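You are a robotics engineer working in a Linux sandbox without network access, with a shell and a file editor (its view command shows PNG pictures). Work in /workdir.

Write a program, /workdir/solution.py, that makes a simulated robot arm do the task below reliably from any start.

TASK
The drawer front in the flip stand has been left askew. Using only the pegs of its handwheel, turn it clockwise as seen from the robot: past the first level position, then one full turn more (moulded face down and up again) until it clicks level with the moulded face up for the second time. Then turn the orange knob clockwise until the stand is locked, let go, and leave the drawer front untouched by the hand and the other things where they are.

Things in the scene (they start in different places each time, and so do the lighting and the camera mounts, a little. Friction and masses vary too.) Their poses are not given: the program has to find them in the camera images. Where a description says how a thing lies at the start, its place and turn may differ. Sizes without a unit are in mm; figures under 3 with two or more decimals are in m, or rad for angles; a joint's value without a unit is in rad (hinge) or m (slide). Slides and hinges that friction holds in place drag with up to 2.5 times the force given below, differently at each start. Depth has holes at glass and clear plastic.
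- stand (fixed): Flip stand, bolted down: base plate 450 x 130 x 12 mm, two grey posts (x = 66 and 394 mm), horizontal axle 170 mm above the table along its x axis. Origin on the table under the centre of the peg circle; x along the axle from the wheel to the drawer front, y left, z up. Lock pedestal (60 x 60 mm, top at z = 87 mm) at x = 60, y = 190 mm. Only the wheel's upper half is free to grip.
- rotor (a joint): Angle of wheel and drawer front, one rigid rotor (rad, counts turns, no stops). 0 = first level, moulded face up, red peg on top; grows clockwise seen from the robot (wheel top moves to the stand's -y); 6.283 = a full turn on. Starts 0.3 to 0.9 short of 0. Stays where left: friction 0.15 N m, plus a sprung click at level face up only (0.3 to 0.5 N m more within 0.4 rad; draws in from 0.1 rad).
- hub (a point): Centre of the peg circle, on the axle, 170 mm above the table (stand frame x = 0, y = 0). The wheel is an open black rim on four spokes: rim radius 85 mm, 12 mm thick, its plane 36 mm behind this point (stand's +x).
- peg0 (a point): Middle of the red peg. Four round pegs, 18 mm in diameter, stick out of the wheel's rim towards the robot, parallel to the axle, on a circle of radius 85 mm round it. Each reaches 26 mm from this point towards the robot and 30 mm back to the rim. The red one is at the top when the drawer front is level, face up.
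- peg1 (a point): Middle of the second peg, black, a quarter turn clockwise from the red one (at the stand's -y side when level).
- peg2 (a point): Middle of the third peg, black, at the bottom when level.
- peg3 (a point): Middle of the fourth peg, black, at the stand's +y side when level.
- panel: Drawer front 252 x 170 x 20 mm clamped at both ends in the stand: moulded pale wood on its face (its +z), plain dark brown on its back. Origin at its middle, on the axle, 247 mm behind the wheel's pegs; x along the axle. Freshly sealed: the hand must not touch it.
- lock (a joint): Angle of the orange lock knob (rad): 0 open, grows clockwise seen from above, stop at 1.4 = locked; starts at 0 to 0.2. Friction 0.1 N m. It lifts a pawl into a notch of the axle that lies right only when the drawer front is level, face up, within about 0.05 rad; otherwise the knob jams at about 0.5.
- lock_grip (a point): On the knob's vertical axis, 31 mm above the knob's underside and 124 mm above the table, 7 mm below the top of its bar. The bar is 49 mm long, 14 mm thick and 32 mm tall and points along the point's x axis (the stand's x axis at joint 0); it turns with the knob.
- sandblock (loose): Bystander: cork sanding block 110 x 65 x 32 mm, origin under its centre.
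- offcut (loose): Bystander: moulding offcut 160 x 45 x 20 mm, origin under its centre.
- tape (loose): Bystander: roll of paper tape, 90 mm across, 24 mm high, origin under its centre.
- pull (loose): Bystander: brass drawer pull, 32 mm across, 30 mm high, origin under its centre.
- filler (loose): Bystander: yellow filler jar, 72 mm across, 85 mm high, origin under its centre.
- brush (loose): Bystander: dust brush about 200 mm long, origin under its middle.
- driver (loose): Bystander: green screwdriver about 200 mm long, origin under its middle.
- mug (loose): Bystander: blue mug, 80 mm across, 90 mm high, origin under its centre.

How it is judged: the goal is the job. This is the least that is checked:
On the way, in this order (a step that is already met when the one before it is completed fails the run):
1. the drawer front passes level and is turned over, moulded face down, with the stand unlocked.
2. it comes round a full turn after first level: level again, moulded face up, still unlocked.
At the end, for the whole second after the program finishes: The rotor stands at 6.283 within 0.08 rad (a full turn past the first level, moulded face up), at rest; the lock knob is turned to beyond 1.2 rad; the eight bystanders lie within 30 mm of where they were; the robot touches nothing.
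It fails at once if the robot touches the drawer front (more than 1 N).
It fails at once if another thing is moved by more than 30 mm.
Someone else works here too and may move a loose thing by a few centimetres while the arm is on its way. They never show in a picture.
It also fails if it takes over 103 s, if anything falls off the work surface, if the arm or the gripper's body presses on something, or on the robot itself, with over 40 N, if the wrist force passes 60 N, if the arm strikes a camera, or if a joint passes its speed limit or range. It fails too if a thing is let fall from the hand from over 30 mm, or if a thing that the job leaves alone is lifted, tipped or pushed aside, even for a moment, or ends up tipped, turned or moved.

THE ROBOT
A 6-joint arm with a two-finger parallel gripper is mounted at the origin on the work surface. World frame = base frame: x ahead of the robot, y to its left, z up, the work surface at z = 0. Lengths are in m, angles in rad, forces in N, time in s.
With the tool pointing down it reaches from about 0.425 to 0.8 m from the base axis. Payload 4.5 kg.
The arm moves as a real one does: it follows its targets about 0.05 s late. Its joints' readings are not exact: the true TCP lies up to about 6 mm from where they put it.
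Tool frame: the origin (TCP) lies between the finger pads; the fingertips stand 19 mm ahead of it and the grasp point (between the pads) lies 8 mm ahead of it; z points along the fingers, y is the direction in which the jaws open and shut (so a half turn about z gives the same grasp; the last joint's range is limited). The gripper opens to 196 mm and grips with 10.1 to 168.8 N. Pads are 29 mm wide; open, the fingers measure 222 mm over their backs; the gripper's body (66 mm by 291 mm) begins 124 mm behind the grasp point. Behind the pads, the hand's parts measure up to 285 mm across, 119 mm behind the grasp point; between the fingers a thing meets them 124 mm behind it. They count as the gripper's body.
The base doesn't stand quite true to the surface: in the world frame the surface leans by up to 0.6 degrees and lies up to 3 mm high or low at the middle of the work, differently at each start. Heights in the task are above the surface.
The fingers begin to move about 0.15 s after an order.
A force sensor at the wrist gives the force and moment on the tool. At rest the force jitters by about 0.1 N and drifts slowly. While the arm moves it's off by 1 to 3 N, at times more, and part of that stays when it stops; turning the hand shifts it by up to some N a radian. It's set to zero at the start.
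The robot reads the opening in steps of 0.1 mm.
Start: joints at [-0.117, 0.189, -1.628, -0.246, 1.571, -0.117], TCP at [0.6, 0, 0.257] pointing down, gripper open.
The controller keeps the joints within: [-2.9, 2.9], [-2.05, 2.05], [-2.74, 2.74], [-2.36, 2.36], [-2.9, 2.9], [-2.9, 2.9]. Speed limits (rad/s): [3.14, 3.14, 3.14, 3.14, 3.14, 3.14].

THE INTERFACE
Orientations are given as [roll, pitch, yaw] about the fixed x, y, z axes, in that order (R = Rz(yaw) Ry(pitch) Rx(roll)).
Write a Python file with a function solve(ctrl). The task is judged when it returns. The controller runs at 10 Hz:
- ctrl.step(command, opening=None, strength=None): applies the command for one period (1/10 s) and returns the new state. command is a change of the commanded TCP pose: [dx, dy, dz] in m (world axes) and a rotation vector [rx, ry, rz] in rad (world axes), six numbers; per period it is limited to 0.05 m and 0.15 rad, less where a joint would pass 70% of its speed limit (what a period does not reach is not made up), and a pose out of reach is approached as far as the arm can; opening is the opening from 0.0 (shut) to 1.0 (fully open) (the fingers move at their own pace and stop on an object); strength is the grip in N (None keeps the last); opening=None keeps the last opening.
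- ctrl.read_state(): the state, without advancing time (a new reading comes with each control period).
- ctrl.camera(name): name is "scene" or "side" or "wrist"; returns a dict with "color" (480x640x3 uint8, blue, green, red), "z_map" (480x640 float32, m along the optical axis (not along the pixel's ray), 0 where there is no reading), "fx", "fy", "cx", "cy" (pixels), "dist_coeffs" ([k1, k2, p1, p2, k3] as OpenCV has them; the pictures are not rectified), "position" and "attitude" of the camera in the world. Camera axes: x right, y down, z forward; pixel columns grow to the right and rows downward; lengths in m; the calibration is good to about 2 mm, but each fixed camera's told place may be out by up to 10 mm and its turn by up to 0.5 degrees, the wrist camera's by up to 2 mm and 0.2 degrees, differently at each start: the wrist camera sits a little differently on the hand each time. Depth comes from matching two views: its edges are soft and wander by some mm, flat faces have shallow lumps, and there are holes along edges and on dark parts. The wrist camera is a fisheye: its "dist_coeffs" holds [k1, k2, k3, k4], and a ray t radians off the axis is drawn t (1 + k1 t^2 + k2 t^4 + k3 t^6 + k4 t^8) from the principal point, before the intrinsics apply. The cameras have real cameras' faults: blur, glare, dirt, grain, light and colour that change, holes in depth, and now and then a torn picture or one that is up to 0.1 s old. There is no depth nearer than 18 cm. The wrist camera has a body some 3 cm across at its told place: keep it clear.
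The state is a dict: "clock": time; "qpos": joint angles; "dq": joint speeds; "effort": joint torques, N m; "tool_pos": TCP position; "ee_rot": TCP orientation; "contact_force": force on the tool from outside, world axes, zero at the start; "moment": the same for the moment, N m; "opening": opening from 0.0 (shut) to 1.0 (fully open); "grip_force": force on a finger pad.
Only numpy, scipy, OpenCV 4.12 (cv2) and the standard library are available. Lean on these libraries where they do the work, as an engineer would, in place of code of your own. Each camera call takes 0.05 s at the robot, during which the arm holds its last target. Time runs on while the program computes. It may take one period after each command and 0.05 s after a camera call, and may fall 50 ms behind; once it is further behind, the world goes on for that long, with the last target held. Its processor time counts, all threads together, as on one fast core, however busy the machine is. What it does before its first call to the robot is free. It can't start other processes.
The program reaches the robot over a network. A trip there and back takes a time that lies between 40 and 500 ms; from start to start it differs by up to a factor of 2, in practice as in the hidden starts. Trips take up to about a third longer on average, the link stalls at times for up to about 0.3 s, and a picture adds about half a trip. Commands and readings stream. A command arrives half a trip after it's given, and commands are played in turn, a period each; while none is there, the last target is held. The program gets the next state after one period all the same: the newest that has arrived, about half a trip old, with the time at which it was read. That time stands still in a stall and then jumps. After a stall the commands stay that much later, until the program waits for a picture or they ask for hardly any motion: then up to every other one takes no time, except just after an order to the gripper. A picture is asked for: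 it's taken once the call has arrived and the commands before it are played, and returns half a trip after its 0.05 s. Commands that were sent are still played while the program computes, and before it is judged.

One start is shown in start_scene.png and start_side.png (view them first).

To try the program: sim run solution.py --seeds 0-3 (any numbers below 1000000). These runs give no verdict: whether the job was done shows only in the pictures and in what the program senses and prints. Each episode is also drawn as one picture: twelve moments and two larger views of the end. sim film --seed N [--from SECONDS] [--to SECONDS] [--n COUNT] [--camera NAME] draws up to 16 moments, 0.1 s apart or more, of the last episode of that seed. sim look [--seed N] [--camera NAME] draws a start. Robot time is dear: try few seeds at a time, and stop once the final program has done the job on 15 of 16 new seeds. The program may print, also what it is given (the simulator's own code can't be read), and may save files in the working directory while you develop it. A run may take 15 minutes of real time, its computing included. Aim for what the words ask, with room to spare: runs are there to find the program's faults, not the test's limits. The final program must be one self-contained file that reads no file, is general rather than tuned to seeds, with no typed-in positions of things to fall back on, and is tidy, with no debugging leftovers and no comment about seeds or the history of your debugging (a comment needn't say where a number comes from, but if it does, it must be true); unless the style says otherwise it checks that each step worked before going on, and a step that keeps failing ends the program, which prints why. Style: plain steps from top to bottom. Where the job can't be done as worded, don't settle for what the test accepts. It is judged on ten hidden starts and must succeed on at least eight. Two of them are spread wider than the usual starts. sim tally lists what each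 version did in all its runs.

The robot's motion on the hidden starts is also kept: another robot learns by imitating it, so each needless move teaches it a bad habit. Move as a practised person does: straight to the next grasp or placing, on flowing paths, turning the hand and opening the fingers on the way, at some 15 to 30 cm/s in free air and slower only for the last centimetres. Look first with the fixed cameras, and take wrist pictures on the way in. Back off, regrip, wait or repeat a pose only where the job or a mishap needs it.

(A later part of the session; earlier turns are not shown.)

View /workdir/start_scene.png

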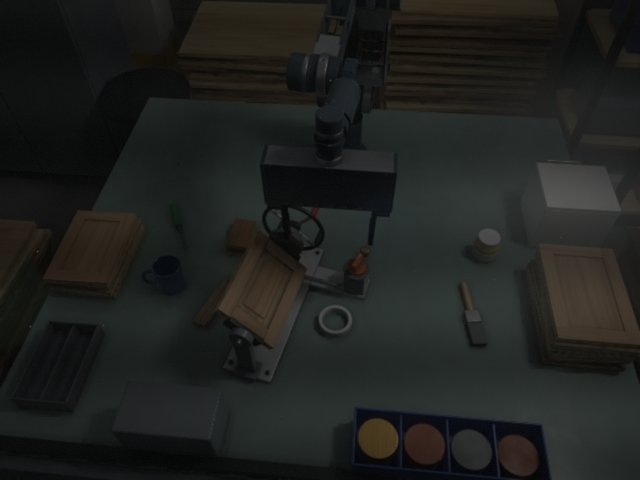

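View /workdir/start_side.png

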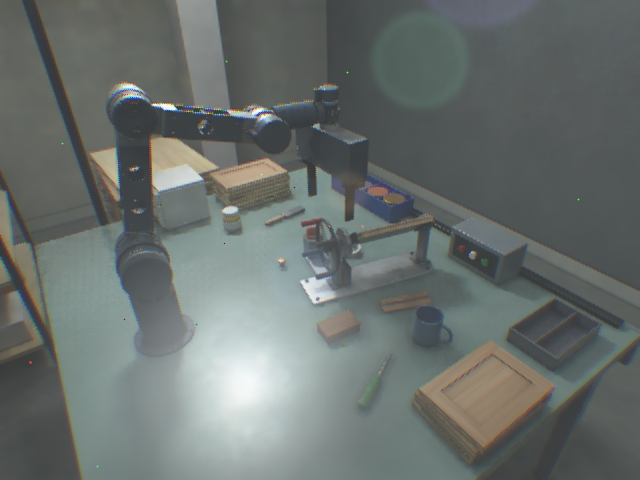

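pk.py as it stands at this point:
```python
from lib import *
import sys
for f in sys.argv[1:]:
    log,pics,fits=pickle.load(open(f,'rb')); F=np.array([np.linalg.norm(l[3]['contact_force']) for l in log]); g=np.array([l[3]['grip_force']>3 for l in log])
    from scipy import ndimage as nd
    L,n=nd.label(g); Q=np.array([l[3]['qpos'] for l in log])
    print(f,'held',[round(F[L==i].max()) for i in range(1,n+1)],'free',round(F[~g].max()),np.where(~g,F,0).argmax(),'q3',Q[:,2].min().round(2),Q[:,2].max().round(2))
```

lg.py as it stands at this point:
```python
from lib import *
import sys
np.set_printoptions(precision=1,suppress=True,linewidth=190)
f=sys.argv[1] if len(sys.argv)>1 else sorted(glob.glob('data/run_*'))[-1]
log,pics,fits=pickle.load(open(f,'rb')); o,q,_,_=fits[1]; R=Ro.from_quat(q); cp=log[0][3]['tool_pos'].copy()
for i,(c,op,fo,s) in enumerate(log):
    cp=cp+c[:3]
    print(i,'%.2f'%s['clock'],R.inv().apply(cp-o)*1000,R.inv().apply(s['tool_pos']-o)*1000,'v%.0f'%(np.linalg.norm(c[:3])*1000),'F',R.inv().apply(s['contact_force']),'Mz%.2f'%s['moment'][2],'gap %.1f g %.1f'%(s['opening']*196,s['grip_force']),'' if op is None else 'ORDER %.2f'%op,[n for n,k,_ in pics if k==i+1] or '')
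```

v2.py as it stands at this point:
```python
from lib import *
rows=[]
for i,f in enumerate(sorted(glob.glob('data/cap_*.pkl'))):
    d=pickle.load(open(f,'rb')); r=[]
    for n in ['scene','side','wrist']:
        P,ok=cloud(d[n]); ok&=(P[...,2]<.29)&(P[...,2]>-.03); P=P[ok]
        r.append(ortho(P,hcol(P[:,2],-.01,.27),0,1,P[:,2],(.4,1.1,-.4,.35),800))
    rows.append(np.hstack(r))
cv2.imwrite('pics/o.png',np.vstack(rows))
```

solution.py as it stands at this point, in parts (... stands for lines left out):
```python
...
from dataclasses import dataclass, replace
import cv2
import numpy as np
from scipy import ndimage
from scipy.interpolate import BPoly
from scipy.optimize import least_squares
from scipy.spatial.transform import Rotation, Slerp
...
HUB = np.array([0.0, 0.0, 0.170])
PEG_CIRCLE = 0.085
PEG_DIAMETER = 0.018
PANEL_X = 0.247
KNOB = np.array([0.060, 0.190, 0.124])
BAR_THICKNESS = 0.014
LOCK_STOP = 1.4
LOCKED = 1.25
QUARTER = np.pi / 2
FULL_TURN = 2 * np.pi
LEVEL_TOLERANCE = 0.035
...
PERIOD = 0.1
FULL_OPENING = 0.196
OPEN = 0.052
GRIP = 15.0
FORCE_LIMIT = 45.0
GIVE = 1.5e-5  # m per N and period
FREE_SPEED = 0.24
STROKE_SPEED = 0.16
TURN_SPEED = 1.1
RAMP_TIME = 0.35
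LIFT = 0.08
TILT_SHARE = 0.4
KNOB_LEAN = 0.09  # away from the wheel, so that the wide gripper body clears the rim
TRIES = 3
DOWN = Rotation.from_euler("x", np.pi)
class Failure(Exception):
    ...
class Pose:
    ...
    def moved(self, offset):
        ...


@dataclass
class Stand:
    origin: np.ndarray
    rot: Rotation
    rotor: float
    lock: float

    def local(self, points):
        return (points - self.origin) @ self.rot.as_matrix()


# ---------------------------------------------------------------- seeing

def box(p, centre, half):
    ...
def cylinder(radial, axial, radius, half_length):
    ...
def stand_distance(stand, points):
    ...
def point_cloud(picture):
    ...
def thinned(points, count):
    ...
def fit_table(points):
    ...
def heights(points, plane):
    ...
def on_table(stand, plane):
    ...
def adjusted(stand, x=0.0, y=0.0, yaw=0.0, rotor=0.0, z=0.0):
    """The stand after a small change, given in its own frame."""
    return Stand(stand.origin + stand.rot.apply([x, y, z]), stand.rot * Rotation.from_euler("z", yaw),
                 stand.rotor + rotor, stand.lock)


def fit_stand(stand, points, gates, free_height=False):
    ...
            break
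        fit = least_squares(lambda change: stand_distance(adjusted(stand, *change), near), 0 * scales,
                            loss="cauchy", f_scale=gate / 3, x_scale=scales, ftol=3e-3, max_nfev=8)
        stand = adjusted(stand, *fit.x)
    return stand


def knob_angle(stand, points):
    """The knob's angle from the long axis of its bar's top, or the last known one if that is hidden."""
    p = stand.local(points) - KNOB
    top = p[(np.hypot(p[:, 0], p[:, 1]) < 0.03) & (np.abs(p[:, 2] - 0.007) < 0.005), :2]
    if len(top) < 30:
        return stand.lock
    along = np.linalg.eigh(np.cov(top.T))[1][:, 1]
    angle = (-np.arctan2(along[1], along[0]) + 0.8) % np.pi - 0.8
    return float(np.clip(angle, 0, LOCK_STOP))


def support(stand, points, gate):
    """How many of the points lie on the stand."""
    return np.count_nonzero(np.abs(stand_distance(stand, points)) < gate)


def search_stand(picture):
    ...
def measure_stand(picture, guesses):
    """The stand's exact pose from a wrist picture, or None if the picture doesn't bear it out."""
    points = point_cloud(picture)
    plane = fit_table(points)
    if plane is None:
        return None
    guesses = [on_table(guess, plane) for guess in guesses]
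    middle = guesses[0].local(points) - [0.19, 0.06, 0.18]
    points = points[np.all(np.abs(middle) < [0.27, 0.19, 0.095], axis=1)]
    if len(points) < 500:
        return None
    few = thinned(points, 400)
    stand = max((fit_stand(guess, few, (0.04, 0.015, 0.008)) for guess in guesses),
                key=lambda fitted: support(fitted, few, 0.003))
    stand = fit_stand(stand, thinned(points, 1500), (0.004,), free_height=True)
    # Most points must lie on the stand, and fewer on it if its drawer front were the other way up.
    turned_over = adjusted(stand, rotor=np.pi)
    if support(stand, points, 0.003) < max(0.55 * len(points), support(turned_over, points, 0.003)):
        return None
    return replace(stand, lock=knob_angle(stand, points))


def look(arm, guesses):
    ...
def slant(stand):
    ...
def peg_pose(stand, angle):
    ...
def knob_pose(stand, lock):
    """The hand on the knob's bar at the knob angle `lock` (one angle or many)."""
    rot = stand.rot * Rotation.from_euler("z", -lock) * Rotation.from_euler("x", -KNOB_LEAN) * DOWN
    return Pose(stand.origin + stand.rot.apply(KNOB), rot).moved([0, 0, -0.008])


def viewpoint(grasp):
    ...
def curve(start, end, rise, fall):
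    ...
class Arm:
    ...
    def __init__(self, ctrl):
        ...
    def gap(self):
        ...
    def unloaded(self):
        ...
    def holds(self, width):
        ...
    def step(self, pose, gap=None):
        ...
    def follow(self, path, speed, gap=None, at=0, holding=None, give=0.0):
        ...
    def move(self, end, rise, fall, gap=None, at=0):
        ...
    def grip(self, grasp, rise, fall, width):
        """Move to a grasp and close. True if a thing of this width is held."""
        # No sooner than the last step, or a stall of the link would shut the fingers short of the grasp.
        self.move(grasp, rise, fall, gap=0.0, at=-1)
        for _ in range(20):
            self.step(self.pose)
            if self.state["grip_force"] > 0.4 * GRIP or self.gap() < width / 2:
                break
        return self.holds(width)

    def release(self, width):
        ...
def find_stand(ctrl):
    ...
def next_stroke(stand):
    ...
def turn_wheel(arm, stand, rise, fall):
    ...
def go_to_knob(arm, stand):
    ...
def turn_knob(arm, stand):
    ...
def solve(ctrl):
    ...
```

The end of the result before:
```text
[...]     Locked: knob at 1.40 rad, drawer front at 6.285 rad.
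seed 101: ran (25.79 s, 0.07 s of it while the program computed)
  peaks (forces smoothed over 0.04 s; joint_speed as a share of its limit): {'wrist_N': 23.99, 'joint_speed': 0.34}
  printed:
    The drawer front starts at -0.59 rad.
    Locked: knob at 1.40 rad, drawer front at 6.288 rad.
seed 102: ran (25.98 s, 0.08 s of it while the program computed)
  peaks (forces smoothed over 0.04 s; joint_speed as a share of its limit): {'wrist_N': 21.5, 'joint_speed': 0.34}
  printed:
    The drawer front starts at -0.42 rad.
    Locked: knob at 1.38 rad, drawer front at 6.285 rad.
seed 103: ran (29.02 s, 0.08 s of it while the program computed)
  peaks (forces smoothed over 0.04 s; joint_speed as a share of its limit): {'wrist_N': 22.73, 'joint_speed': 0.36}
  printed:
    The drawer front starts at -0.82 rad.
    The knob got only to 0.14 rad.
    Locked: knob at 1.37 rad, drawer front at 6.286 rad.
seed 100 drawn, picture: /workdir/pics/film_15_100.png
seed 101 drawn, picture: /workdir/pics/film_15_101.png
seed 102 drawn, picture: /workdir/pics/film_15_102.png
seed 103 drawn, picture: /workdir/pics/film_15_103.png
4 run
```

```bash
cd /workdir; cat solution.py wrap.py > dev.py; sim run dev.py --seeds 103;  python3 pk.py $(ls data/run_* | tail -1); python3 lg.py | sed -n '182,250p'
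```

```text
seed 103: ran (29.02 s, 0.08 s of it while the program computed)
  peaks (forces smoothed over 0.04 s; joint_speed as a share of its limit): {'wrist_N': 22.73, 'joint_speed': 0.36}
  printed:
    fit [0.4717, 0.0603, 0.0, -0.0403, -0.8009, 0.1] cpu 0.18
    fit [0.4753, 0.0654, 0.0024, -0.017, -0.8221, 0.1092] cpu 0.11
    The drawer front starts at -0.82 rad.
    fit [0.4765, 0.0652, 0.0016, -0.0164, 6.2859, 0.1474] cpu 0.07
    fit [0.4763, 0.0657, 0.0015, -0.0189, 6.2858, 0.143] cpu 0.08
    The knob got only to 0.14 rad.
    fit [0.4733, 0.0693, 0.0012, -0.0224, 6.2858, 1.3679] cpu 0.08
    Locked: knob at 1.37 rad, drawer front at 6.286 rad.
    data/run_1799216505703.pkl
seed 103 drawn, picture: /workdir/pics/film_16_103.png
1 run
data/run_1799216505703.pkl held [26, 17, 18, 17, 18, 24, 32] free 9 52 q3 -2.02 -1.48
181 18.87 [ -4.    0.1 260. ] [ -3.4  -0.2 260.4] v0 F [-0.2  0.2 -0.3] Mz0.00 gap 34.7 g 0.0  
182 18.96 [ -4.    0.2 263.3] [ -3.5  -0.2 260.3] v3 F [-0.   0.1 -0.1] Mz0.02 gap 48.9 g 0.0  
183 19.07 [ -3.7   1.4 273.1] [ -3.6  -0.2 260.2] v10 F [-0.1  0.3 -0.4] Mz0.00 gap 51.6 g 0.0  
184 19.18 [ -2.3   7.  288.4] [ -3.6  -0.2 260.4] v16 F [0.2 0.3 0.1] Mz0.02 gap 51.9 g 0.0  
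185 19.27 [  1.9  23.3 303.5] [ -3.8  -0.2 260.8] v23 F [-0.2  0.4 -1.1] Mz0.00 gap 52.1 g 0.0  
186 19.36 [  7.5  44.8 308.8] [ -4.   -0.1 264.5] v23 F [ 0.4  0.1 -3.2] Mz0.02 gap 52.1 g 0.0  
187 19.47 [ 13.4  66.9 307.5] [ -3.2   2.3 276.5] v23 F [-1.4 -1.2 -1.4] Mz-0.01 gap 52.1 g 0.0  
188 19.57 [ 19.1  88.5 302.1] [ -0.5  11.5 294.1] v23 F [-2.8 -3.9  2.8] Mz0.00 gap 52.1 g 0.0  
189 19.68 [ 24.6 109.2 293.9] [  4.8  29.6 307.7] v23 F [-0.9 -0.7  4.2] Mz-0.00 gap 52.1 g 0.0  
190 19.77 [ 29.8 129.  283.4] [ 10.4  51.5 310.9] v23 F [ 1.1 -0.9  0.7] Mz-0.01 gap 52.1 g 0.0  
191 19.85 [ 34.8 147.6 271. ] [ 14.2  68.1 308.8] v23 F [ 0.4 -0.1  3.6] Mz-0.02 gap 52.1 g 0.0  
192 19.97 [ 39.5 164.8 256.5] [ 20.6  93.1 301.7] v23 F [ 1.2 -0.7 -0.6] Mz0.00 gap 52.1 g 0.0  
193 20.06 [ 43.6 180.  239.7] [ 25.6 112.  293.7] v23 F [-0.4  0.2  0.2] Mz-0.02 gap 52.1 g 0.0  
194 20.17 [ 46.9 191.8 220.4] [ 31.3 133.1 281.9] v23 F [ 0.4  0.1 -0.1] Mz-0.01 gap 52.1 g 0.0  
195 20.27 [ 48.4 196.8 204.8] [ 36.2 151.4 268.9] v16 F [ 0.4 -0.2 -0.6] Mz0.00 gap 52.1 g 0.0  
196 20.36 [ 48.7 197.6 195.1] [ 40.4 166.9 255.3] v10 F [ 0.4  0.2 -0.8] Mz-0.02 gap 52.1 g 0.0  
197 20.47 [ 48.7 197.4 191.8] [ 45.4 182.8 237.4] v3 F [ 1.1 -1.2  1.8] Mz0.01 gap 52.1 g 0.0  
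198 20.57 [ 48.7 197.4 191.8] [ 47.9 193.  218.5] v0 F [ 0.7 -0.3 -1.9] Mz-0.01 gap 52.1 g 0.0  ['wrist']
199 21.13 [ 49.7 197.1 189.5] [ 49.4 197.3 192.9] v3 F [-0.  -0.2  0.2] Mz0.01 gap 52.1 g 0.0  
200 21.23 [ 52.1 196.2 182.4] [ 49.6 197.5 192.2] v8 F [ 0.4 -0.1  0.6] Mz-0.01 gap 52.1 g 0.0  
201 21.32 [ 55.7 194.7 170.5] [ 50.4 197.5 189.8] v13 F [-0.6 -0.2  1.4] Mz-0.01 gap 52.1 g 0.0  
202 21.43 [ 59.4 192.8 153.5] [ 53.3 196.4 181.4] v18 F [ 0.1 -1.   2.3] Mz-0.00 gap 52.1 g 0.0  
203 21.53 [ 60.9 191.5 141.2] [ 57.3 194.5 167.2] v13 F [1.  0.7 1.4] Mz-0.00 gap 52.1 g 0.0  
204 21.63 [ 61.2 190.8 133.7] [ 59.7 192.4 151.2] v8 F [-1.6 -0.9 -0.8] Mz-0.01 gap 52.1 g 0.0  
205 21.73 [ 61.2 190.6 131.2] [ 60.9 191.2 140.5] v3 F [ 0.4 -0.9 -2.3] Mz-0.02 gap 52.1 g 0.0 ORDER 0.00 
206 21.82 [ 61.2 190.6 131.2] [ 61.2 190.5 133.4] v0 F [-0.3  0.1 -2.5] Mz-0.01 gap 52.1 g 0.0  
207 21.93 [ 61.2 190.6 131.2] [ 61.4 190.5 131.4] v0 F [-0.4 -0.4 -0.9] Mz-0.03 gap 51.8 g 0.0  
208 22.03 [ 61.2 190.6 131.2] [ 61.5 190.5 131.5] v0 F [-0.3 -0.2 -0.1] Mz-0.03 gap 36.7 g 0.0  
209 22.12 [ 61.2 190.6 131.2] [ 61.4 191.2 131.5] v0 F [11.8 19.1 -9.9] Mz0.26 gap 19.2 g 12.9  
210 22.23 [ 61.2 190.6 131.2] [ 61.3 193.5 131.8] v0 F [ 11.3  13.6 -13.7] Mz0.32 gap 14.8 g 14.4 ORDER 0.27 
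211 22.33 [ 61.2 190.6 131.2] [ 61.3 193.5 131.8] v0 F [ 11.3  13.8 -13.6] Mz0.31 gap 14.8 g 14.4  
212 22.43 [ 61.2 190.6 131.2] [ 61.3 193.4 131.8] v0 F [  8.7  11.5 -11. ] Mz0.17 gap 15.1 g 6.3  
213 22.52 [ 61.2 190.6 131.2] [ 61.8 191.2 131.7] v0 F [ 0.6 -0.7  0.5] Mz0.00 gap 26.9 g 0.0  
214 22.63 [ 61.2 190.8 133.7] [ 61.7 191.  131.6] v2 F [-0.1 -0.3 -0.3] Mz-0.01 gap 48.0 g 0.0  
215 22.73 [ 60.9 191.5 141. ] [ 61.4 190.8 131.4] v7 F [-0.   0.  -0.9] Mz0.02 gap 51.5 g 0.0  
216 22.82 [ 59.6 192.8 153.2] [ 60.8 190.5 133.5] v12 F [-0.2  0.1 -2.6] Mz-0.02 gap 51.9 g 0.0  
217 22.93 [ 56.4 194.8 169.9] [ 60.8 190.9 141.6] v17 F [ 0.2 -0.2 -1.4] Mz-0.01 gap 52.1 g 0.0  
218 23.03 [ 53.2 196.3 181.7] [ 59.4 192.4 155.7] v12 F [ 0.4  1.5 -1.8] Mz0.01 gap 52.1 g 0.0  
219 23.12 [ 51.  197.3 188.7] [ 56.9 194.3 170.9] v7 F [-0.5  0.4  1.2] Mz-0.02 gap 52.1 g 0.0  
220 23.23 [ 50.1 197.6 191. ] [ 54.1 195.9 183. ] v2 F [-0.9  0.5  1.6] Mz-0.01 gap 52.1 g 0.0  
221 23.32 [ 50.1 197.6 191. ] [ 51.7 196.9 189.5] v0 F [-0.7 -0.1  1.4] Mz-0.02 gap 52.1 g 0.0  ['wrist']
222 23.68 [ 51.  197.3 188.7] [ 50.5 197.4 191.4] v2 F [ 0.1 -0.3 -0.4] Mz0.01 gap 52.1 g 0.0  
223 23.77 [ 53.3 196.4 181.7] [ 50.5 197.5 191.4] v7 F [-0.7 -0.1 -0.4] Mz-0.01 gap 52.1 g 0.0  
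224 23.88 [ 56.5 195.  169.9] [ 52.3 197.8 189. ] v12 F [-0.7 -0.1  1.3] Mz-0.01 gap 52.1 g 0.0  
225 23.98 [ 59.9 193.1 153.1] [ 54.4 196.8 181.1] v17 F [-1.1 -0.4  1.5] Mz-0.01 gap 52.1 g 0.0  
226 24.09 [ 61.2 191.8 140.9] [ 58.  195.2 167.2] v12 F [ 0.9 -0.4  2. ] Mz-0.01 gap 52.1 g 0.0  
227 24.18 [ 61.5 191.1 133.6] [ 60.1 193.5 153.2] v7 F [ 0.9 -0.1 -2.1] Mz-0.01 gap 52.1 g 0.0  
228 24.28 [ 61.5 190.9 131.1] [ 61.  192.  139.9] v2 F [-0.7 -0.1 -2.1] Mz-0.03 gap 52.1 g 0.0 ORDER 0.00 
229 24.38 [ 61.5 190.9 131.1] [ 61.4 191.3 133.4] v0 F [-0.1 -0.2 -1.7] Mz-0.01 gap 52.1 g 0.0  
230 24.48 [ 61.5 190.9 131.1] [ 61.7 191.1 131.6] v0 F [-0.3 -0.5 -1. ] Mz0.00 gap 51.8 g 0.0  
231 24.58 [ 61.5 190.9 131.1] [ 61.8 191.  131.7] v0 F [ 0.1 -0.4 -0.1] Mz-0.01 gap 36.7 g 0.0  
232 24.68 [ 61.5 190.9 131.1] [ 61.8 191.9 131.8] v0 F [ 15.7  25.2 -13. ] Mz0.27 gap 17.4 g 14.4  
233 24.78 [ 61.5 191.3 131.1] [ 61.7 193.4 131.8] v0 F [ 10.1  13.5 -11.5] Mz0.27 gap 14.8 g 14.4  
234 24.87 [ 61.6 191.5 131.1] [ 61.7 193.4 131.8] v0 F [  9.2  13.5 -10.7] Mz0.27 gap 14.8 g 14.4  
235 24.99 [ 61.7 191.8 131.1] [ 61.8 193.5 131.8] v0 F [ 5.4 11.6 -6.9] Mz0.24 gap 14.8 g 14.5  
236 25.07 [ 61.8 191.9 131. ] [ 61.8 193.6 131.8] v0 F [ 5.9 10.  -7.7] Mz0.27 gap 14.8 g 14.5  
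237 25.19 [ 62.  192.1 131. ] [ 62.  193.7 131.8] v0 F [ 5.1  9.1 -6.9] Mz0.22 gap 14.8 g 14.5  
238 25.29 [ 62.1 192.2 131. ] [ 62.1 193.8 131.8] v0 F [ 4.5  8.  -5.4] Mz0.17 gap 14.8 g 14.5  
239 25.38 [ 62.3 192.2 131. ] [ 62.2 193.8 131.8] v0 F [ 5.4  7.8 -4.2] Mz0.15 gap 14.8 g 14.6  
240 25.49 [ 62.4 192.3 131. ] [ 62.4 193.8 131.7] v0 F [ 4.9  6.6 -4.5] Mz0.09 gap 14.8 g 14.6  
241 25.59 [ 62.6 192.3 131. ] [ 62.6 193.9 131.7] v0 F [ 5.2  6.9 -4.4] Mz0.09 gap 14.8 g 14.6  
242 25.68 [ 62.7 192.3 131. ] [ 62.7 193.8 131.7] v0 F [ 3.9  5.5 -5.9] Mz0.05 gap 14.8 g 14.6  
243 25.77 [ 62.8 192.3 131. ] [ 62.8 193.8 131.7] v0 F [ 3.4  6.1 -4.3] Mz0.03 gap 14.8 g 14.6  
244 25.85 [ 62.9 192.3 130.9] [ 62.9 193.8 131.7] v0 F [ 3.1  6.1 -3.6] Mz0.03 gap 14.8 g 14.6  
245 25.98 [ 63.  192.2 130.9] [ 63.1 193.7 131.7] v0 F [ 1.7  6.3 -3.7] Mz0.01 gap 14.8 g 14.6  
246 26.07 [ 63.1 192.2 130.9] [ 63.4 193.7 131.6] v0 F [-2.9  4.4  1.7] Mz-0.02 gap 14.8 g 14.6  
247 26.18 [ 63.  192.2 130.9] [ 63.5 193.7 131.6] v0 F [-5.7  2.8  7. ] Mz-0.01 gap 14.8 g 14.6  
248 26.29 [ 63.  192.2 130.9] [ 63.6 193.6 131.5] v0 F [-4.2  2.6  6. ] Mz-0.04 gap 14.8 g 14.7 ORDER 0.27 
249 26.39 [ 63.  192.2 130.9] [ 63.6 193.6 131.5] v0 F [-4.6  2.7  5.6] Mz-0.00 gap 14.8 g 14.7
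```

```bash
cd /workdir; python3 - <<'E'
s=open('solution.py').read()
def rep(a,b):
    global s
    assert s.count(a)==1,(a,s.count(a)); s=s.replace(a,b)
rep("""            if self.state["grip_force"] > 0.4 * GRIP or self.gap() < width / 2:
                break
        return self.holds(width)
""","""            if self.holds(width) and self.state["grip_force"] > 0.4 * GRIP:
                return True
            if self.gap() < width / 2:
                break
        return False
""")
rep("    lock: float\n","    lock: float\n    knob_offset: tuple = (0.0, 0.0, 0.0)\n")
rep("""    return Stand(stand.origin + stand.rot.apply([x, y, z]), stand.rot * Rotation.from_euler("z", yaw),
                 stand.rotor + rotor, stand.lock)""","""    return replace(stand, origin=stand.origin + stand.rot.apply([x, y, z]),
                   rot=stand.rot * Rotation.from_euler("z", yaw), rotor=stand.rotor + rotor)""")
a=s.index("def knob_angle");b=s.index("def support(")
s=s[:a]+'''def measure_knob(stand, points):
    """The stand with the knob's angle and sideways offset taken from its bar's top, if that shows."""
    p = stand.local(points) - KNOB
    top = p[(np.hypot(p[:, 0], p[:, 1]) < 0.03) & (np.abs(p[:, 2] - 0.007) < 0.005), :2]
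    if len(top) < 30:
        return stand
    across, along = np.linalg.eigh(np.cov(top.T))[1].T
    angle = (-np.arctan2(along[1], along[0]) + 0.8) % np.pi - 0.8
    offset = np.clip(top.mean(axis=0) @ across, -0.002, 0.002) * across
    return replace(stand, lock=float(np.clip(angle, 0, LOCK_STOP)), knob_offset=(*offset, 0.0))


'''+s[b:]
rep("replace(stand, lock=knob_angle(stand, points))","measure_knob(stand, points)")
rep("stand.rot.apply(KNOB), rot)","stand.rot.apply(KNOB + stand.knob_offset), rot)")
open('solution.py','w').write(s)
E
python3 t2.py | head -2; sim run solution.py --seeds 200-203
```

```text
(0.47, 0) 0 -0.3 T 19.1 q3min -2.00 stroke q6 1.64 q4 -0.62 dq [1.13 0.57 0.79 0.66 0.99 1.13] wheel
     {'start': [42, 81, 94, 134], 'first': [42, 53, 44, 134], 'wheel': [110, 19, 13, 121], 'stroke': [110, 19, 1000, 1000], 'toknob': [77, 12, 15, 18], 'kturn': [82, 11, 1000, 1000], 'off': [97, 77, 73, 18]}
seed 200: ran (25.47 s)
  peaks (forces smoothed over 0.04 s; joint_speed as a share of its limit): {'wrist_N': 17.59, 'joint_speed': 0.34}
  printed:
    The drawer front starts at -0.63 rad.
    Locked: knob at 1.40 rad, drawer front at 6.283 rad.
seed 201: ran (25.47 s, 0.08 s of it while the program computed)
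  peaks (forces smoothed over 0.04 s; joint_speed as a share of its limit): {'wrist_N': 20.78, 'joint_speed': 0.34}
  printed:
    The drawer front starts at -0.45 rad.
    Locked: knob at 1.38 rad, drawer front at 6.289 rad.
seed 202: ran (24.07 s, 0.14 s of it while the program computed)
  peaks (forces smoothed over 0.04 s; joint_speed as a share of its limit): {'wrist_N': 24.51, 'joint_speed': 0.4}
  printed:
    The drawer front starts at -0.49 rad.
    Locked: knob at 1.40 rad, drawer front at 6.286 rad.
seed 203: ran (25.15 s, 0.2 s of it while the program computed)
  peaks (forces smoothed over 0.04 s; joint_speed as a share of its limit): {'wrist_N': 18.69, 'joint_speed': 0.49}
  printed:
    The drawer front starts at -0.77 rad.
    Locked: knob at 1.40 rad, drawer front at 6.286 rad.
seed 200 drawn, picture: /workdir/pics/film_20_200.png
seed 201 drawn, picture: /workdir/pics/film_20_201.png
seed 202 drawn, picture: /workdir/pics/film_20_202.png
seed 203 drawn, picture: /workdir/pics/film_20_203.png
4 run
```

```bash
cd /workdir; sim run solution.py --seeds 204-209 | grep -v drawn
```

View /workdir/pics/film_20_203.png

```text
seed 204: ran (24.45 s)
  peaks (forces smoothed over 0.04 s; joint_speed as a share of its limit): {'wrist_N': 16.51, 'joint_speed': 0.39}
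  printed:
    The drawer front starts at -0.53 rad.
    Locked: knob at 1.39 rad, drawer front at 6.287 rad.
seed 205: ran (24.86 s, 0.07 s of it while the program computed)
  peaks (forces smoothed over 0.04 s; joint_speed as a share of its limit): {'wrist_N': 23.83, 'joint_speed': 0.32}
  printed:
    The drawer front starts at -0.63 rad.
    Locked: knob at 1.38 rad, drawer front at 6.286 rad.
seed 206: ran (24.35 s)
  peaks (forces smoothed over 0.04 s; joint_speed as a share of its limit): {'wrist_N': 20.37, 'joint_speed': 0.32}
  printed:
    The drawer front starts at -0.73 rad.
    Locked: knob at 1.38 rad, drawer front at 6.288 rad.
seed 207: ran (24.41 s, 0.07 s of it while the program computed)
  peaks (forces smoothed over 0.04 s; joint_speed as a share of its limit): {'wrist_N': 28.5, 'joint_speed': 0.39}
  printed:
    The drawer front starts at -0.49 rad.
    Locked: knob at 1.40 rad, drawer front at 6.284 rad.
seed 208: ran (25.3 s)
  peaks (forces smoothed over 0.04 s; joint_speed as a share of its limit): {'wrist_N': 19.69, 'joint_speed': 0.38}
  printed:
    The drawer front starts at -0.81 rad.
    Locked: knob at 1.39 rad, drawer front at 6.289 rad.
seed 209: ran (25.23 s)
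  peaks (forces smoothed over 0.04 s; joint_speed as a share of its limit): {'wrist_N': 20.7, 'joint_speed': 0.36}
  printed:
    The drawer front starts at -0.50 rad.
    Locked: knob at 1.40 rad, drawer front at 6.286 rad.
6 run
```

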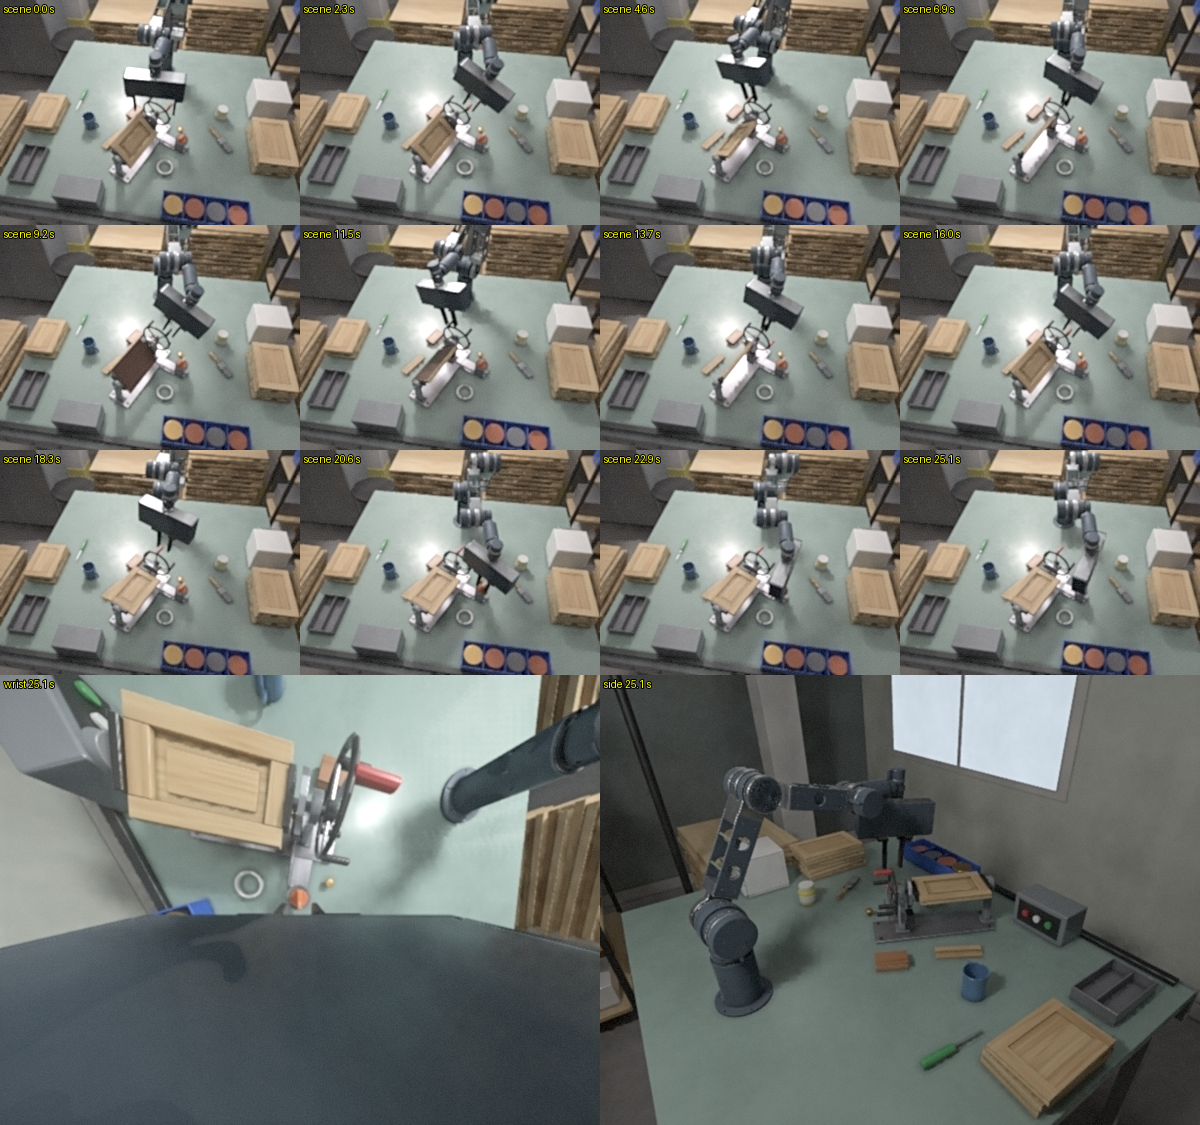

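```bash
cd /workdir; sim run solution.py --seeds 210-215 | grep -v drawn; sim tally; python3 -c "
import cv2,glob,numpy as np
ims=[]
for s in range(200,216):
    i=cv2.imread(glob.glob('pics/film_*_%d.png'%s)[0])[675:920,60:460].astype(float); i=np.clip(i*130/i.mean(),0,255).astype(np.uint8); cv2.putText(i,str(s),(5,20),0,.7,(0,0,255),2); ims.append(i)
cv2.imwrite('pics/o.png',np.vstack([np.hstack(ims[k:k+4]) for k in range(0,16,4)]))"; sed -n '262,500p' solution.py
```

View /workdir/pics/o.png

```text
seed 210: ran (24.06 s)
  peaks (forces smoothed over 0.04 s; joint_speed as a share of its limit): {'wrist_N': 24.64, 'joint_speed': 0.34}
  printed:
    The drawer front starts at -0.42 rad.
    Locked: knob at 1.35 rad, drawer front at 6.306 rad.
seed 211: ran (25.82 s)
  peaks (forces smoothed over 0.04 s; joint_speed as a share of its limit): {'wrist_N': 20.54, 'joint_speed': 0.38}
  printed:
    The drawer front starts at -0.65 rad.
    Locked: knob at 1.40 rad, drawer front at 6.283 rad.
seed 212: ran (25.17 s, 0.06 s of it while the program computed)
  peaks (forces smoothed over 0.04 s; joint_speed as a share of its limit): {'wrist_N': 19.1, 'joint_speed': 0.37}
  printed:
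    The drawer front starts at -0.66 rad.
    Locked: knob at 1.35 rad, drawer front at 6.281 rad.
seed 213: ran (24.96 s, 0.06 s of it while the program computed)
  peaks (forces smoothed over 0.04 s; joint_speed as a share of its limit): {'wrist_N': 23.12, 'joint_speed': 0.38}
  printed:
    The drawer front starts at -0.69 rad.
    Locked: knob at 1.39 rad, drawer front at 6.288 rad.
seed 214: ran (24.31 s)
  peaks (forces smoothed over 0.04 s; joint_speed as a share of its limit): {'wrist_N': 23.47, 'joint_speed': 0.4}
  printed:
    The drawer front starts at -0.60 rad.
    Locked: knob at 1.39 rad, drawer front at 6.284 rad.
seed 215: ran (25.1 s)
  peaks (forces smoothed over 0.04 s; joint_speed as a share of its limit): {'wrist_N': 20.45, 'joint_speed': 0.35}
  printed:
    The drawer front starts at -0.78 rad.
    Locked: knob at 1.40 rad, drawer front at 6.284 rad.
6 run
version 1, cap.py: 2 runs, on seeds 0-1; peak wrist force 0 N, highest fall 0 mm, largest shift of a thing to be left alone 0 mm
version 2, ex.py: 1 runs, on seeds 0; peak wrist force 5 N, highest fall 0 mm, largest shift of a thing to be left alone 0 mm
version 3, dev.py: 1 runs, on seeds 0; peak wrist force 14 N, highest fall 0 mm, largest shift of a thing to be left alone 0 mm
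version 4, dev.py: 2 runs, on seeds 1-2; peak wrist force 36 N, highest fall 0 mm, largest shift of a thing to be left alone 0 mm
version 5, dev.py: 4 runs, on seeds 2,4,16,19; peak wrist force 37 N, highest fall 0 mm, largest shift of a thing to be left alone 0 mm
version 6, devinj.py: 1 runs, on seeds 9; peak wrist force 21 N, highest fall 0 mm, largest shift of a thing to be left alone 0 mm
version 7, solution.py: 4 runs, on seeds 100-103; peak wrist force 24 N, highest fall 0 mm, largest shift of a thing to be left alone 0 mm
version 8, dev.py: 1 runs, on seeds 103; peak wrist force 23 N, highest fall 0 mm, largest shift of a thing to be left alone 0 mm
version 9, solution.py as it stands: 16 runs, on seeds 200-215; peak wrist force 28 N, highest fall 0 mm, largest shift of a thing to be left alone 0 mm
# ---------------------------------------------------------------- where the hand goes

def slant(stand):
    """How far to shift the strokes round the wheel, away from the base, if the stand is near and turned."""
    axle, out = stand.rot.apply([1, 0, 0]), stand.origin[:2]
    turned = np.arctan2(out[0] * axle[1] - out[1] * axle[0], out @ axle[:2])
    return turned * np.interp(np.linalg.norm(out), [0.42, 0.58], [0.2, -0.05])


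def peg_pose(stand, angle):
    """The hand on a peg that stands `angle` clockwise from the top (one angle or many).

    The hand tilts part of the way with the peg: the pads then push the peg along its
    circle while it turns between them, and the elbow needn't fold up near the base.
    """
    peg = HUB + [-0.004, 0, 0] + Rotation.from_euler("x", angle).apply([0, 0, PEG_CIRCLE])
    rot = stand.rot * Rotation.from_euler("x", TILT_SHARE * angle + slant(stand)) * DOWN
    return Pose(stand.origin + stand.rot.apply(peg), rot).moved([0, 0, -0.005])


def knob_pose(stand, lock):
    """The hand on the knob's bar at the knob angle `lock` (one angle or many)."""
    rot = stand.rot * Rotation.from_euler("z", -lock) * Rotation.from_euler("x", -KNOB_LEAN) * DOWN
    return Pose(stand.origin + stand.rot.apply(KNOB + stand.knob_offset), rot).moved([0, 0, -0.008])


def viewpoint(grasp):
    """On the way in to a grasp, where the wrist camera sees it past the gripper's body."""
    return grasp.moved([-0.012, 0, -0.060])


def curve(start, end, rise, fall):
    """A smooth path that leaves `start` and meets `end` along the fingers' direction."""
    s = np.linspace(0, 1, 80)
    controls = np.array([start.pos, start.moved([0, 0, -rise]).pos, end.moved([0, 0, -fall]).pos, end.pos])
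    turn = Slerp([0, 1], Rotation.concatenate([start.rot, end.rot]))
    return Pose(BPoly(controls[:, None], [0, 1])(s), turn(s * s * (3 - 2 * s)))


# ---------------------------------------------------------------- moving

class Arm:
    """Streams paths and gripper orders to the controller and keeps the commanded pose."""

    def __init__(self, ctrl):
        self.ctrl = ctrl
        self.state = ctrl.read_state()
        self.pose = Pose(np.array(self.state["tool_pos"]), Rotation.from_euler("xyz", self.state["ee_rot"]))

    def gap(self):
        return self.state["opening"] * FULL_OPENING

    def unloaded(self):
        return np.linalg.norm(self.state["contact_force"]) < FORCE_LIMIT

    def holds(self, width):
        return abs(self.gap() - width) < 0.005

    def step(self, pose, gap=None):
        command = np.r_[pose.pos - self.pose.pos, (pose.rot * self.pose.rot.inv()).as_rotvec()]
        order = () if gap is None else (gap / FULL_OPENING, GRIP)
        self.state = self.ctrl.step(command, *order)
        self.pose = pose

    def follow(self, path, speed, gap=None, at=0, holding=None, give=0.0):
        """Follow a path with eased ends, ordering the fingers to `gap` at step `at`.

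        With `give`, the hand yields to a force along its jaws and so centres itself on what it holds.
        Stops and returns False if the force grows large or the thing of width `holding` is lost.
        """
        travel = np.linalg.norm(np.diff(path.pos, axis=0), axis=1) / speed
        turn = (path.rot[1:] * path.rot[:-1].inv()).magnitude() / TURN_SPEED
        times = np.r_[0, np.cumsum(np.maximum(travel, turn) + 1e-6)]
        count = int(np.ceil((times[-1] + RAMP_TIME) / PERIOD))
        middles = (np.arange(count) + 0.5) * PERIOD
        pace = np.minimum(1, np.minimum(middles, middles[::-1]) / RAMP_TIME)
        due = np.minimum(np.cumsum(pace) / pace.sum(), 1) * times[-1]
        rots = Slerp(times, path.rot)(due)
        places = np.stack([np.interp(due, times, axis) for axis in path.pos.T], axis=1)
        yielded = np.zeros(3)
        for i in range(count):
            jaws = self.pose.rot.apply([0, 1, 0])
            yielded = np.clip(yielded + give * (jaws @ self.state["contact_force"]) * jaws, -0.006, 0.006)
            self.step(Pose(places[i] + yielded, rots[i]), gap if i == at % count else None)
            if not self.unloaded() or (holding and not self.holds(holding)):
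                return False
        return True

    def move(self, end, rise, fall, gap=None, at=0):
        """Move through free air."""
        if not self.follow(curve(self.pose, end, rise, fall), FREE_SPEED, gap, at):
            raise Failure("the hand ran into something")

    def grip(self, grasp, rise, fall, width):
        """Move to a grasp and close. True if a thing of this width is held."""
        # No sooner than the last step, or a stall of the link would shut the fingers short of the grasp.
        self.move(grasp, rise, fall, gap=0.0, at=-1)
        for _ in range(20):
            self.step(self.pose)
            if self.holds(width) and self.state["grip_force"] > 0.4 * GRIP:
                return True
            if self.gap() < width / 2:
                break
        return False

    def release(self, width):
        """Open the fingers and wait until they are clear of a thing of this width."""
        for i in range(20):
            self.step(self.pose, None if i else OPEN)
            if self.gap() > width + 0.004 and self.state["grip_force"] < 2:
                return
        raise Failure("the gripper doesn't open")


# ---------------------------------------------------------------- the job

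def find_stand(ctrl):
    for camera in ("scene", "scene", "wrist", "wrist"):
        stand = search_stand(ctrl.camera(camera))
        if stand:
            return stand
    raise Failure("the cameras don't show the stand")


def next_stroke(stand):
    """Where the next peg stands, clockwise from the top, and where to take it."""
    end = QUARTER / 2 + slant(stand)
    hindmost = end - QUARTER - 0.2
    start = stand.rotor if stand.rotor < 0 else hindmost + (stand.rotor - hindmost) % QUARTER
    return start, min(end, start + FULL_TURN - stand.rotor)


def turn_wheel(arm, stand, rise, fall):
    """Turn the rotor, peg by peg, to a full turn. `rise` and `fall` shape the way to the first peg."""
    mishaps = 0
    while abs(stand.rotor - FULL_TURN) > 1e-6:
        start, end = next_stroke(stand)
        stroke = peg_pose(stand, np.linspace(start, end, 60))
        turned = (arm.grip(peg_pose(stand, start), rise, fall, PEG_DIAMETER)
                  and arm.follow(stroke, STROKE_SPEED, gap=OPEN, at=-1, holding=PEG_DIAMETER))
        arm.release(PEG_DIAMETER)
        if turned:
            stand = adjusted(stand, rotor=end - start)
            rise, fall = LIFT, LIFT
            continue
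        mishaps += 1
        if mishaps == TRIES:
            raise Failure("the hand keeps missing or losing the peg")
        print("Missed or lost the peg; looking again.")
        arm.move(viewpoint(peg_pose(stand, 0.0)), LIFT, 0)
        stand = look(arm, [adjusted(stand, rotor=turn) for turn in np.linspace(0, end - start, 5)])
        rise, fall = 0, LIFT
    return stand


def go_to_knob(arm, stand):
    """Move from the wheel to above the knob and measure the stand from there."""
    arm.move(viewpoint(knob_pose(stand, stand.lock)), 0.11, 0.08)
    return look(arm, [stand])


def turn_knob(arm, stand):
    """From above the knob, turn it to its stop, let go, lift off and measure the stand again."""
    twist = knob_pose(stand, np.linspace(stand.lock, LOCK_STOP, 60))
    if (arm.grip(knob_pose(stand, stand.lock), 0, 0.03, BAR_THICKNESS)
            and arm.follow(twist, STROKE_SPEED, holding=BAR_THICKNESS, give=GIVE)):
        stand = replace(stand, lock=LOCK_STOP)
    arm.release(BAR_THICKNESS)
    arm.move(viewpoint(arm.pose), 0.03, 0)
    return look(arm, [stand])


def solve(ctrl):
    arm = Arm(ctrl)
    try:
        # 1. Find the stand with a fixed camera.
        stand = find_stand(ctrl)

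        # 2. Rise clear of the drawer front, swing over to the red peg and measure from there.
        arm.move(viewpoint(peg_pose(stand, stand.rotor)), 0.15, 0.05, gap=OPEN, at=3)
        stand = look(arm, [stand])
        print(f"The drawer front starts at {stand.rotor:.2f} rad.")

        # 3. Turn the wheel past the first level and a full turn on.
        stand = turn_wheel(arm, stand, rise=0, fall=0.03)

        # 4. Go over to the knob, and see from there whether the drawer front is level.
        stand = go_to_knob(arm, stand)

        # 5. Lock the stand, levelling the drawer front first if it needs it.
        for _ in range(TRIES):
            if abs(stand.rotor - FULL_TURN) > LEVEL_TOLERANCE:
                print(f"The drawer front is {stand.rotor - FULL_TURN:+.3f} rad off level; correcting.")
                stand = go_to_knob(arm, turn_wheel(arm, stand, rise=0.15, fall=0.11))
                continue
            stand = turn_knob(arm, stand)
            if stand.lock > LOCKED:
                print(f"Locked: knob at {stand.lock:.2f} rad, drawer front at {stand.rotor:.3f} rad.")
                return
            print(f"The knob got only to {stand.lock:.2f} rad.")
        raise Failure("the stand can't be levelled and locked")
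    except Failure as failure:
        print(f"Stopped: {failure}.")
```

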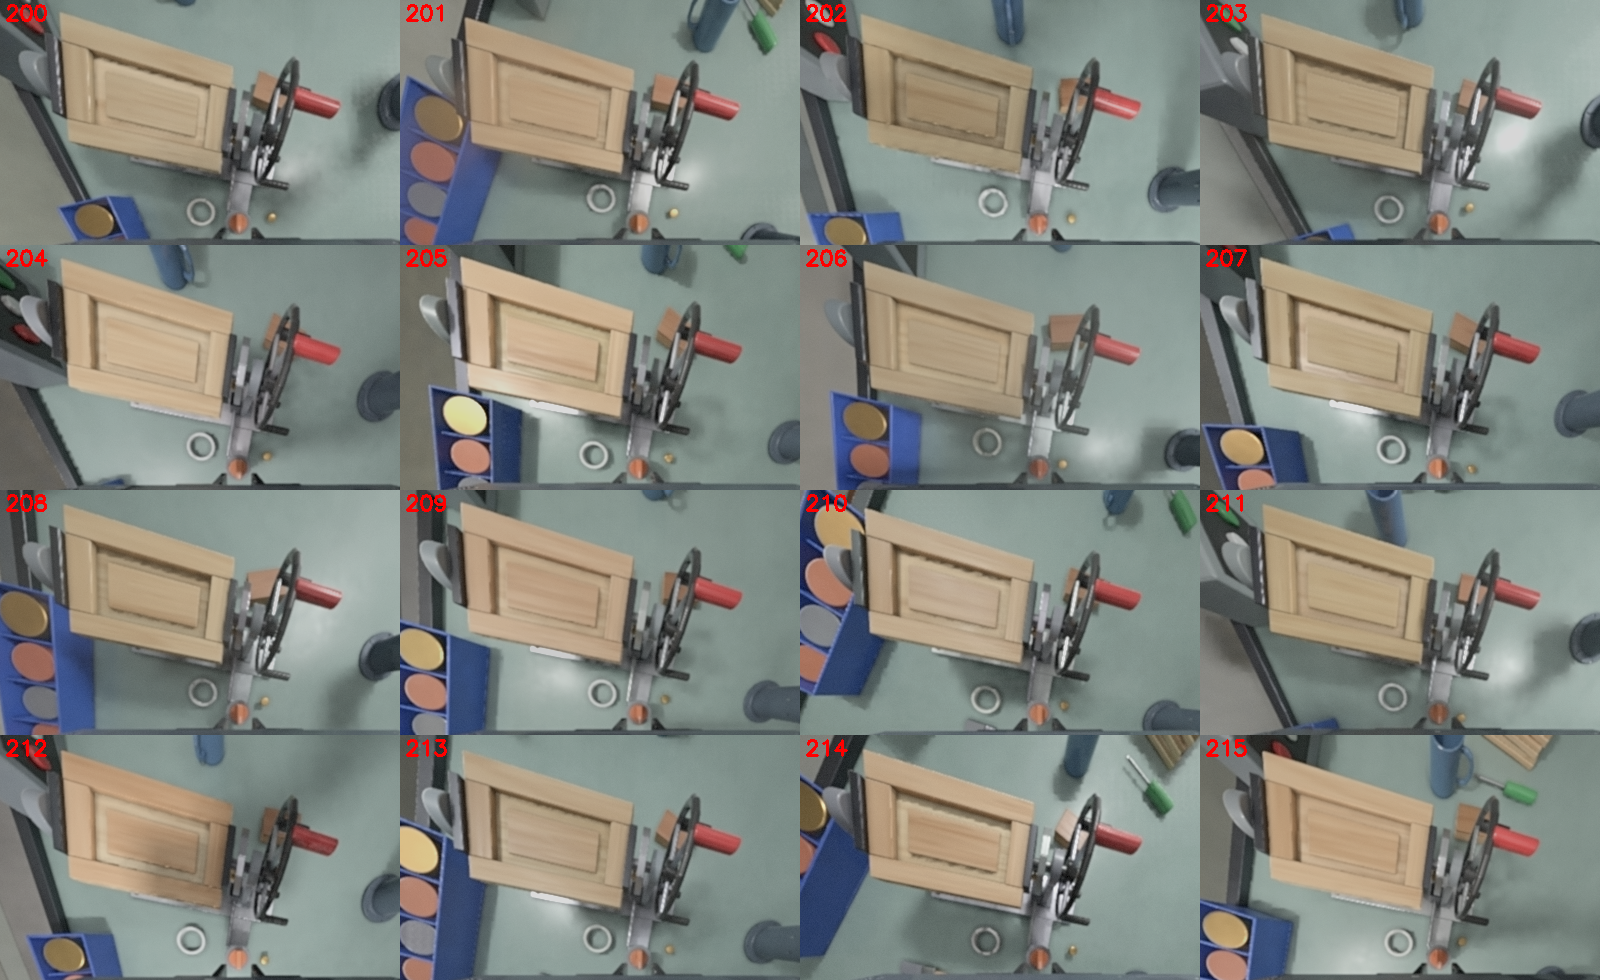

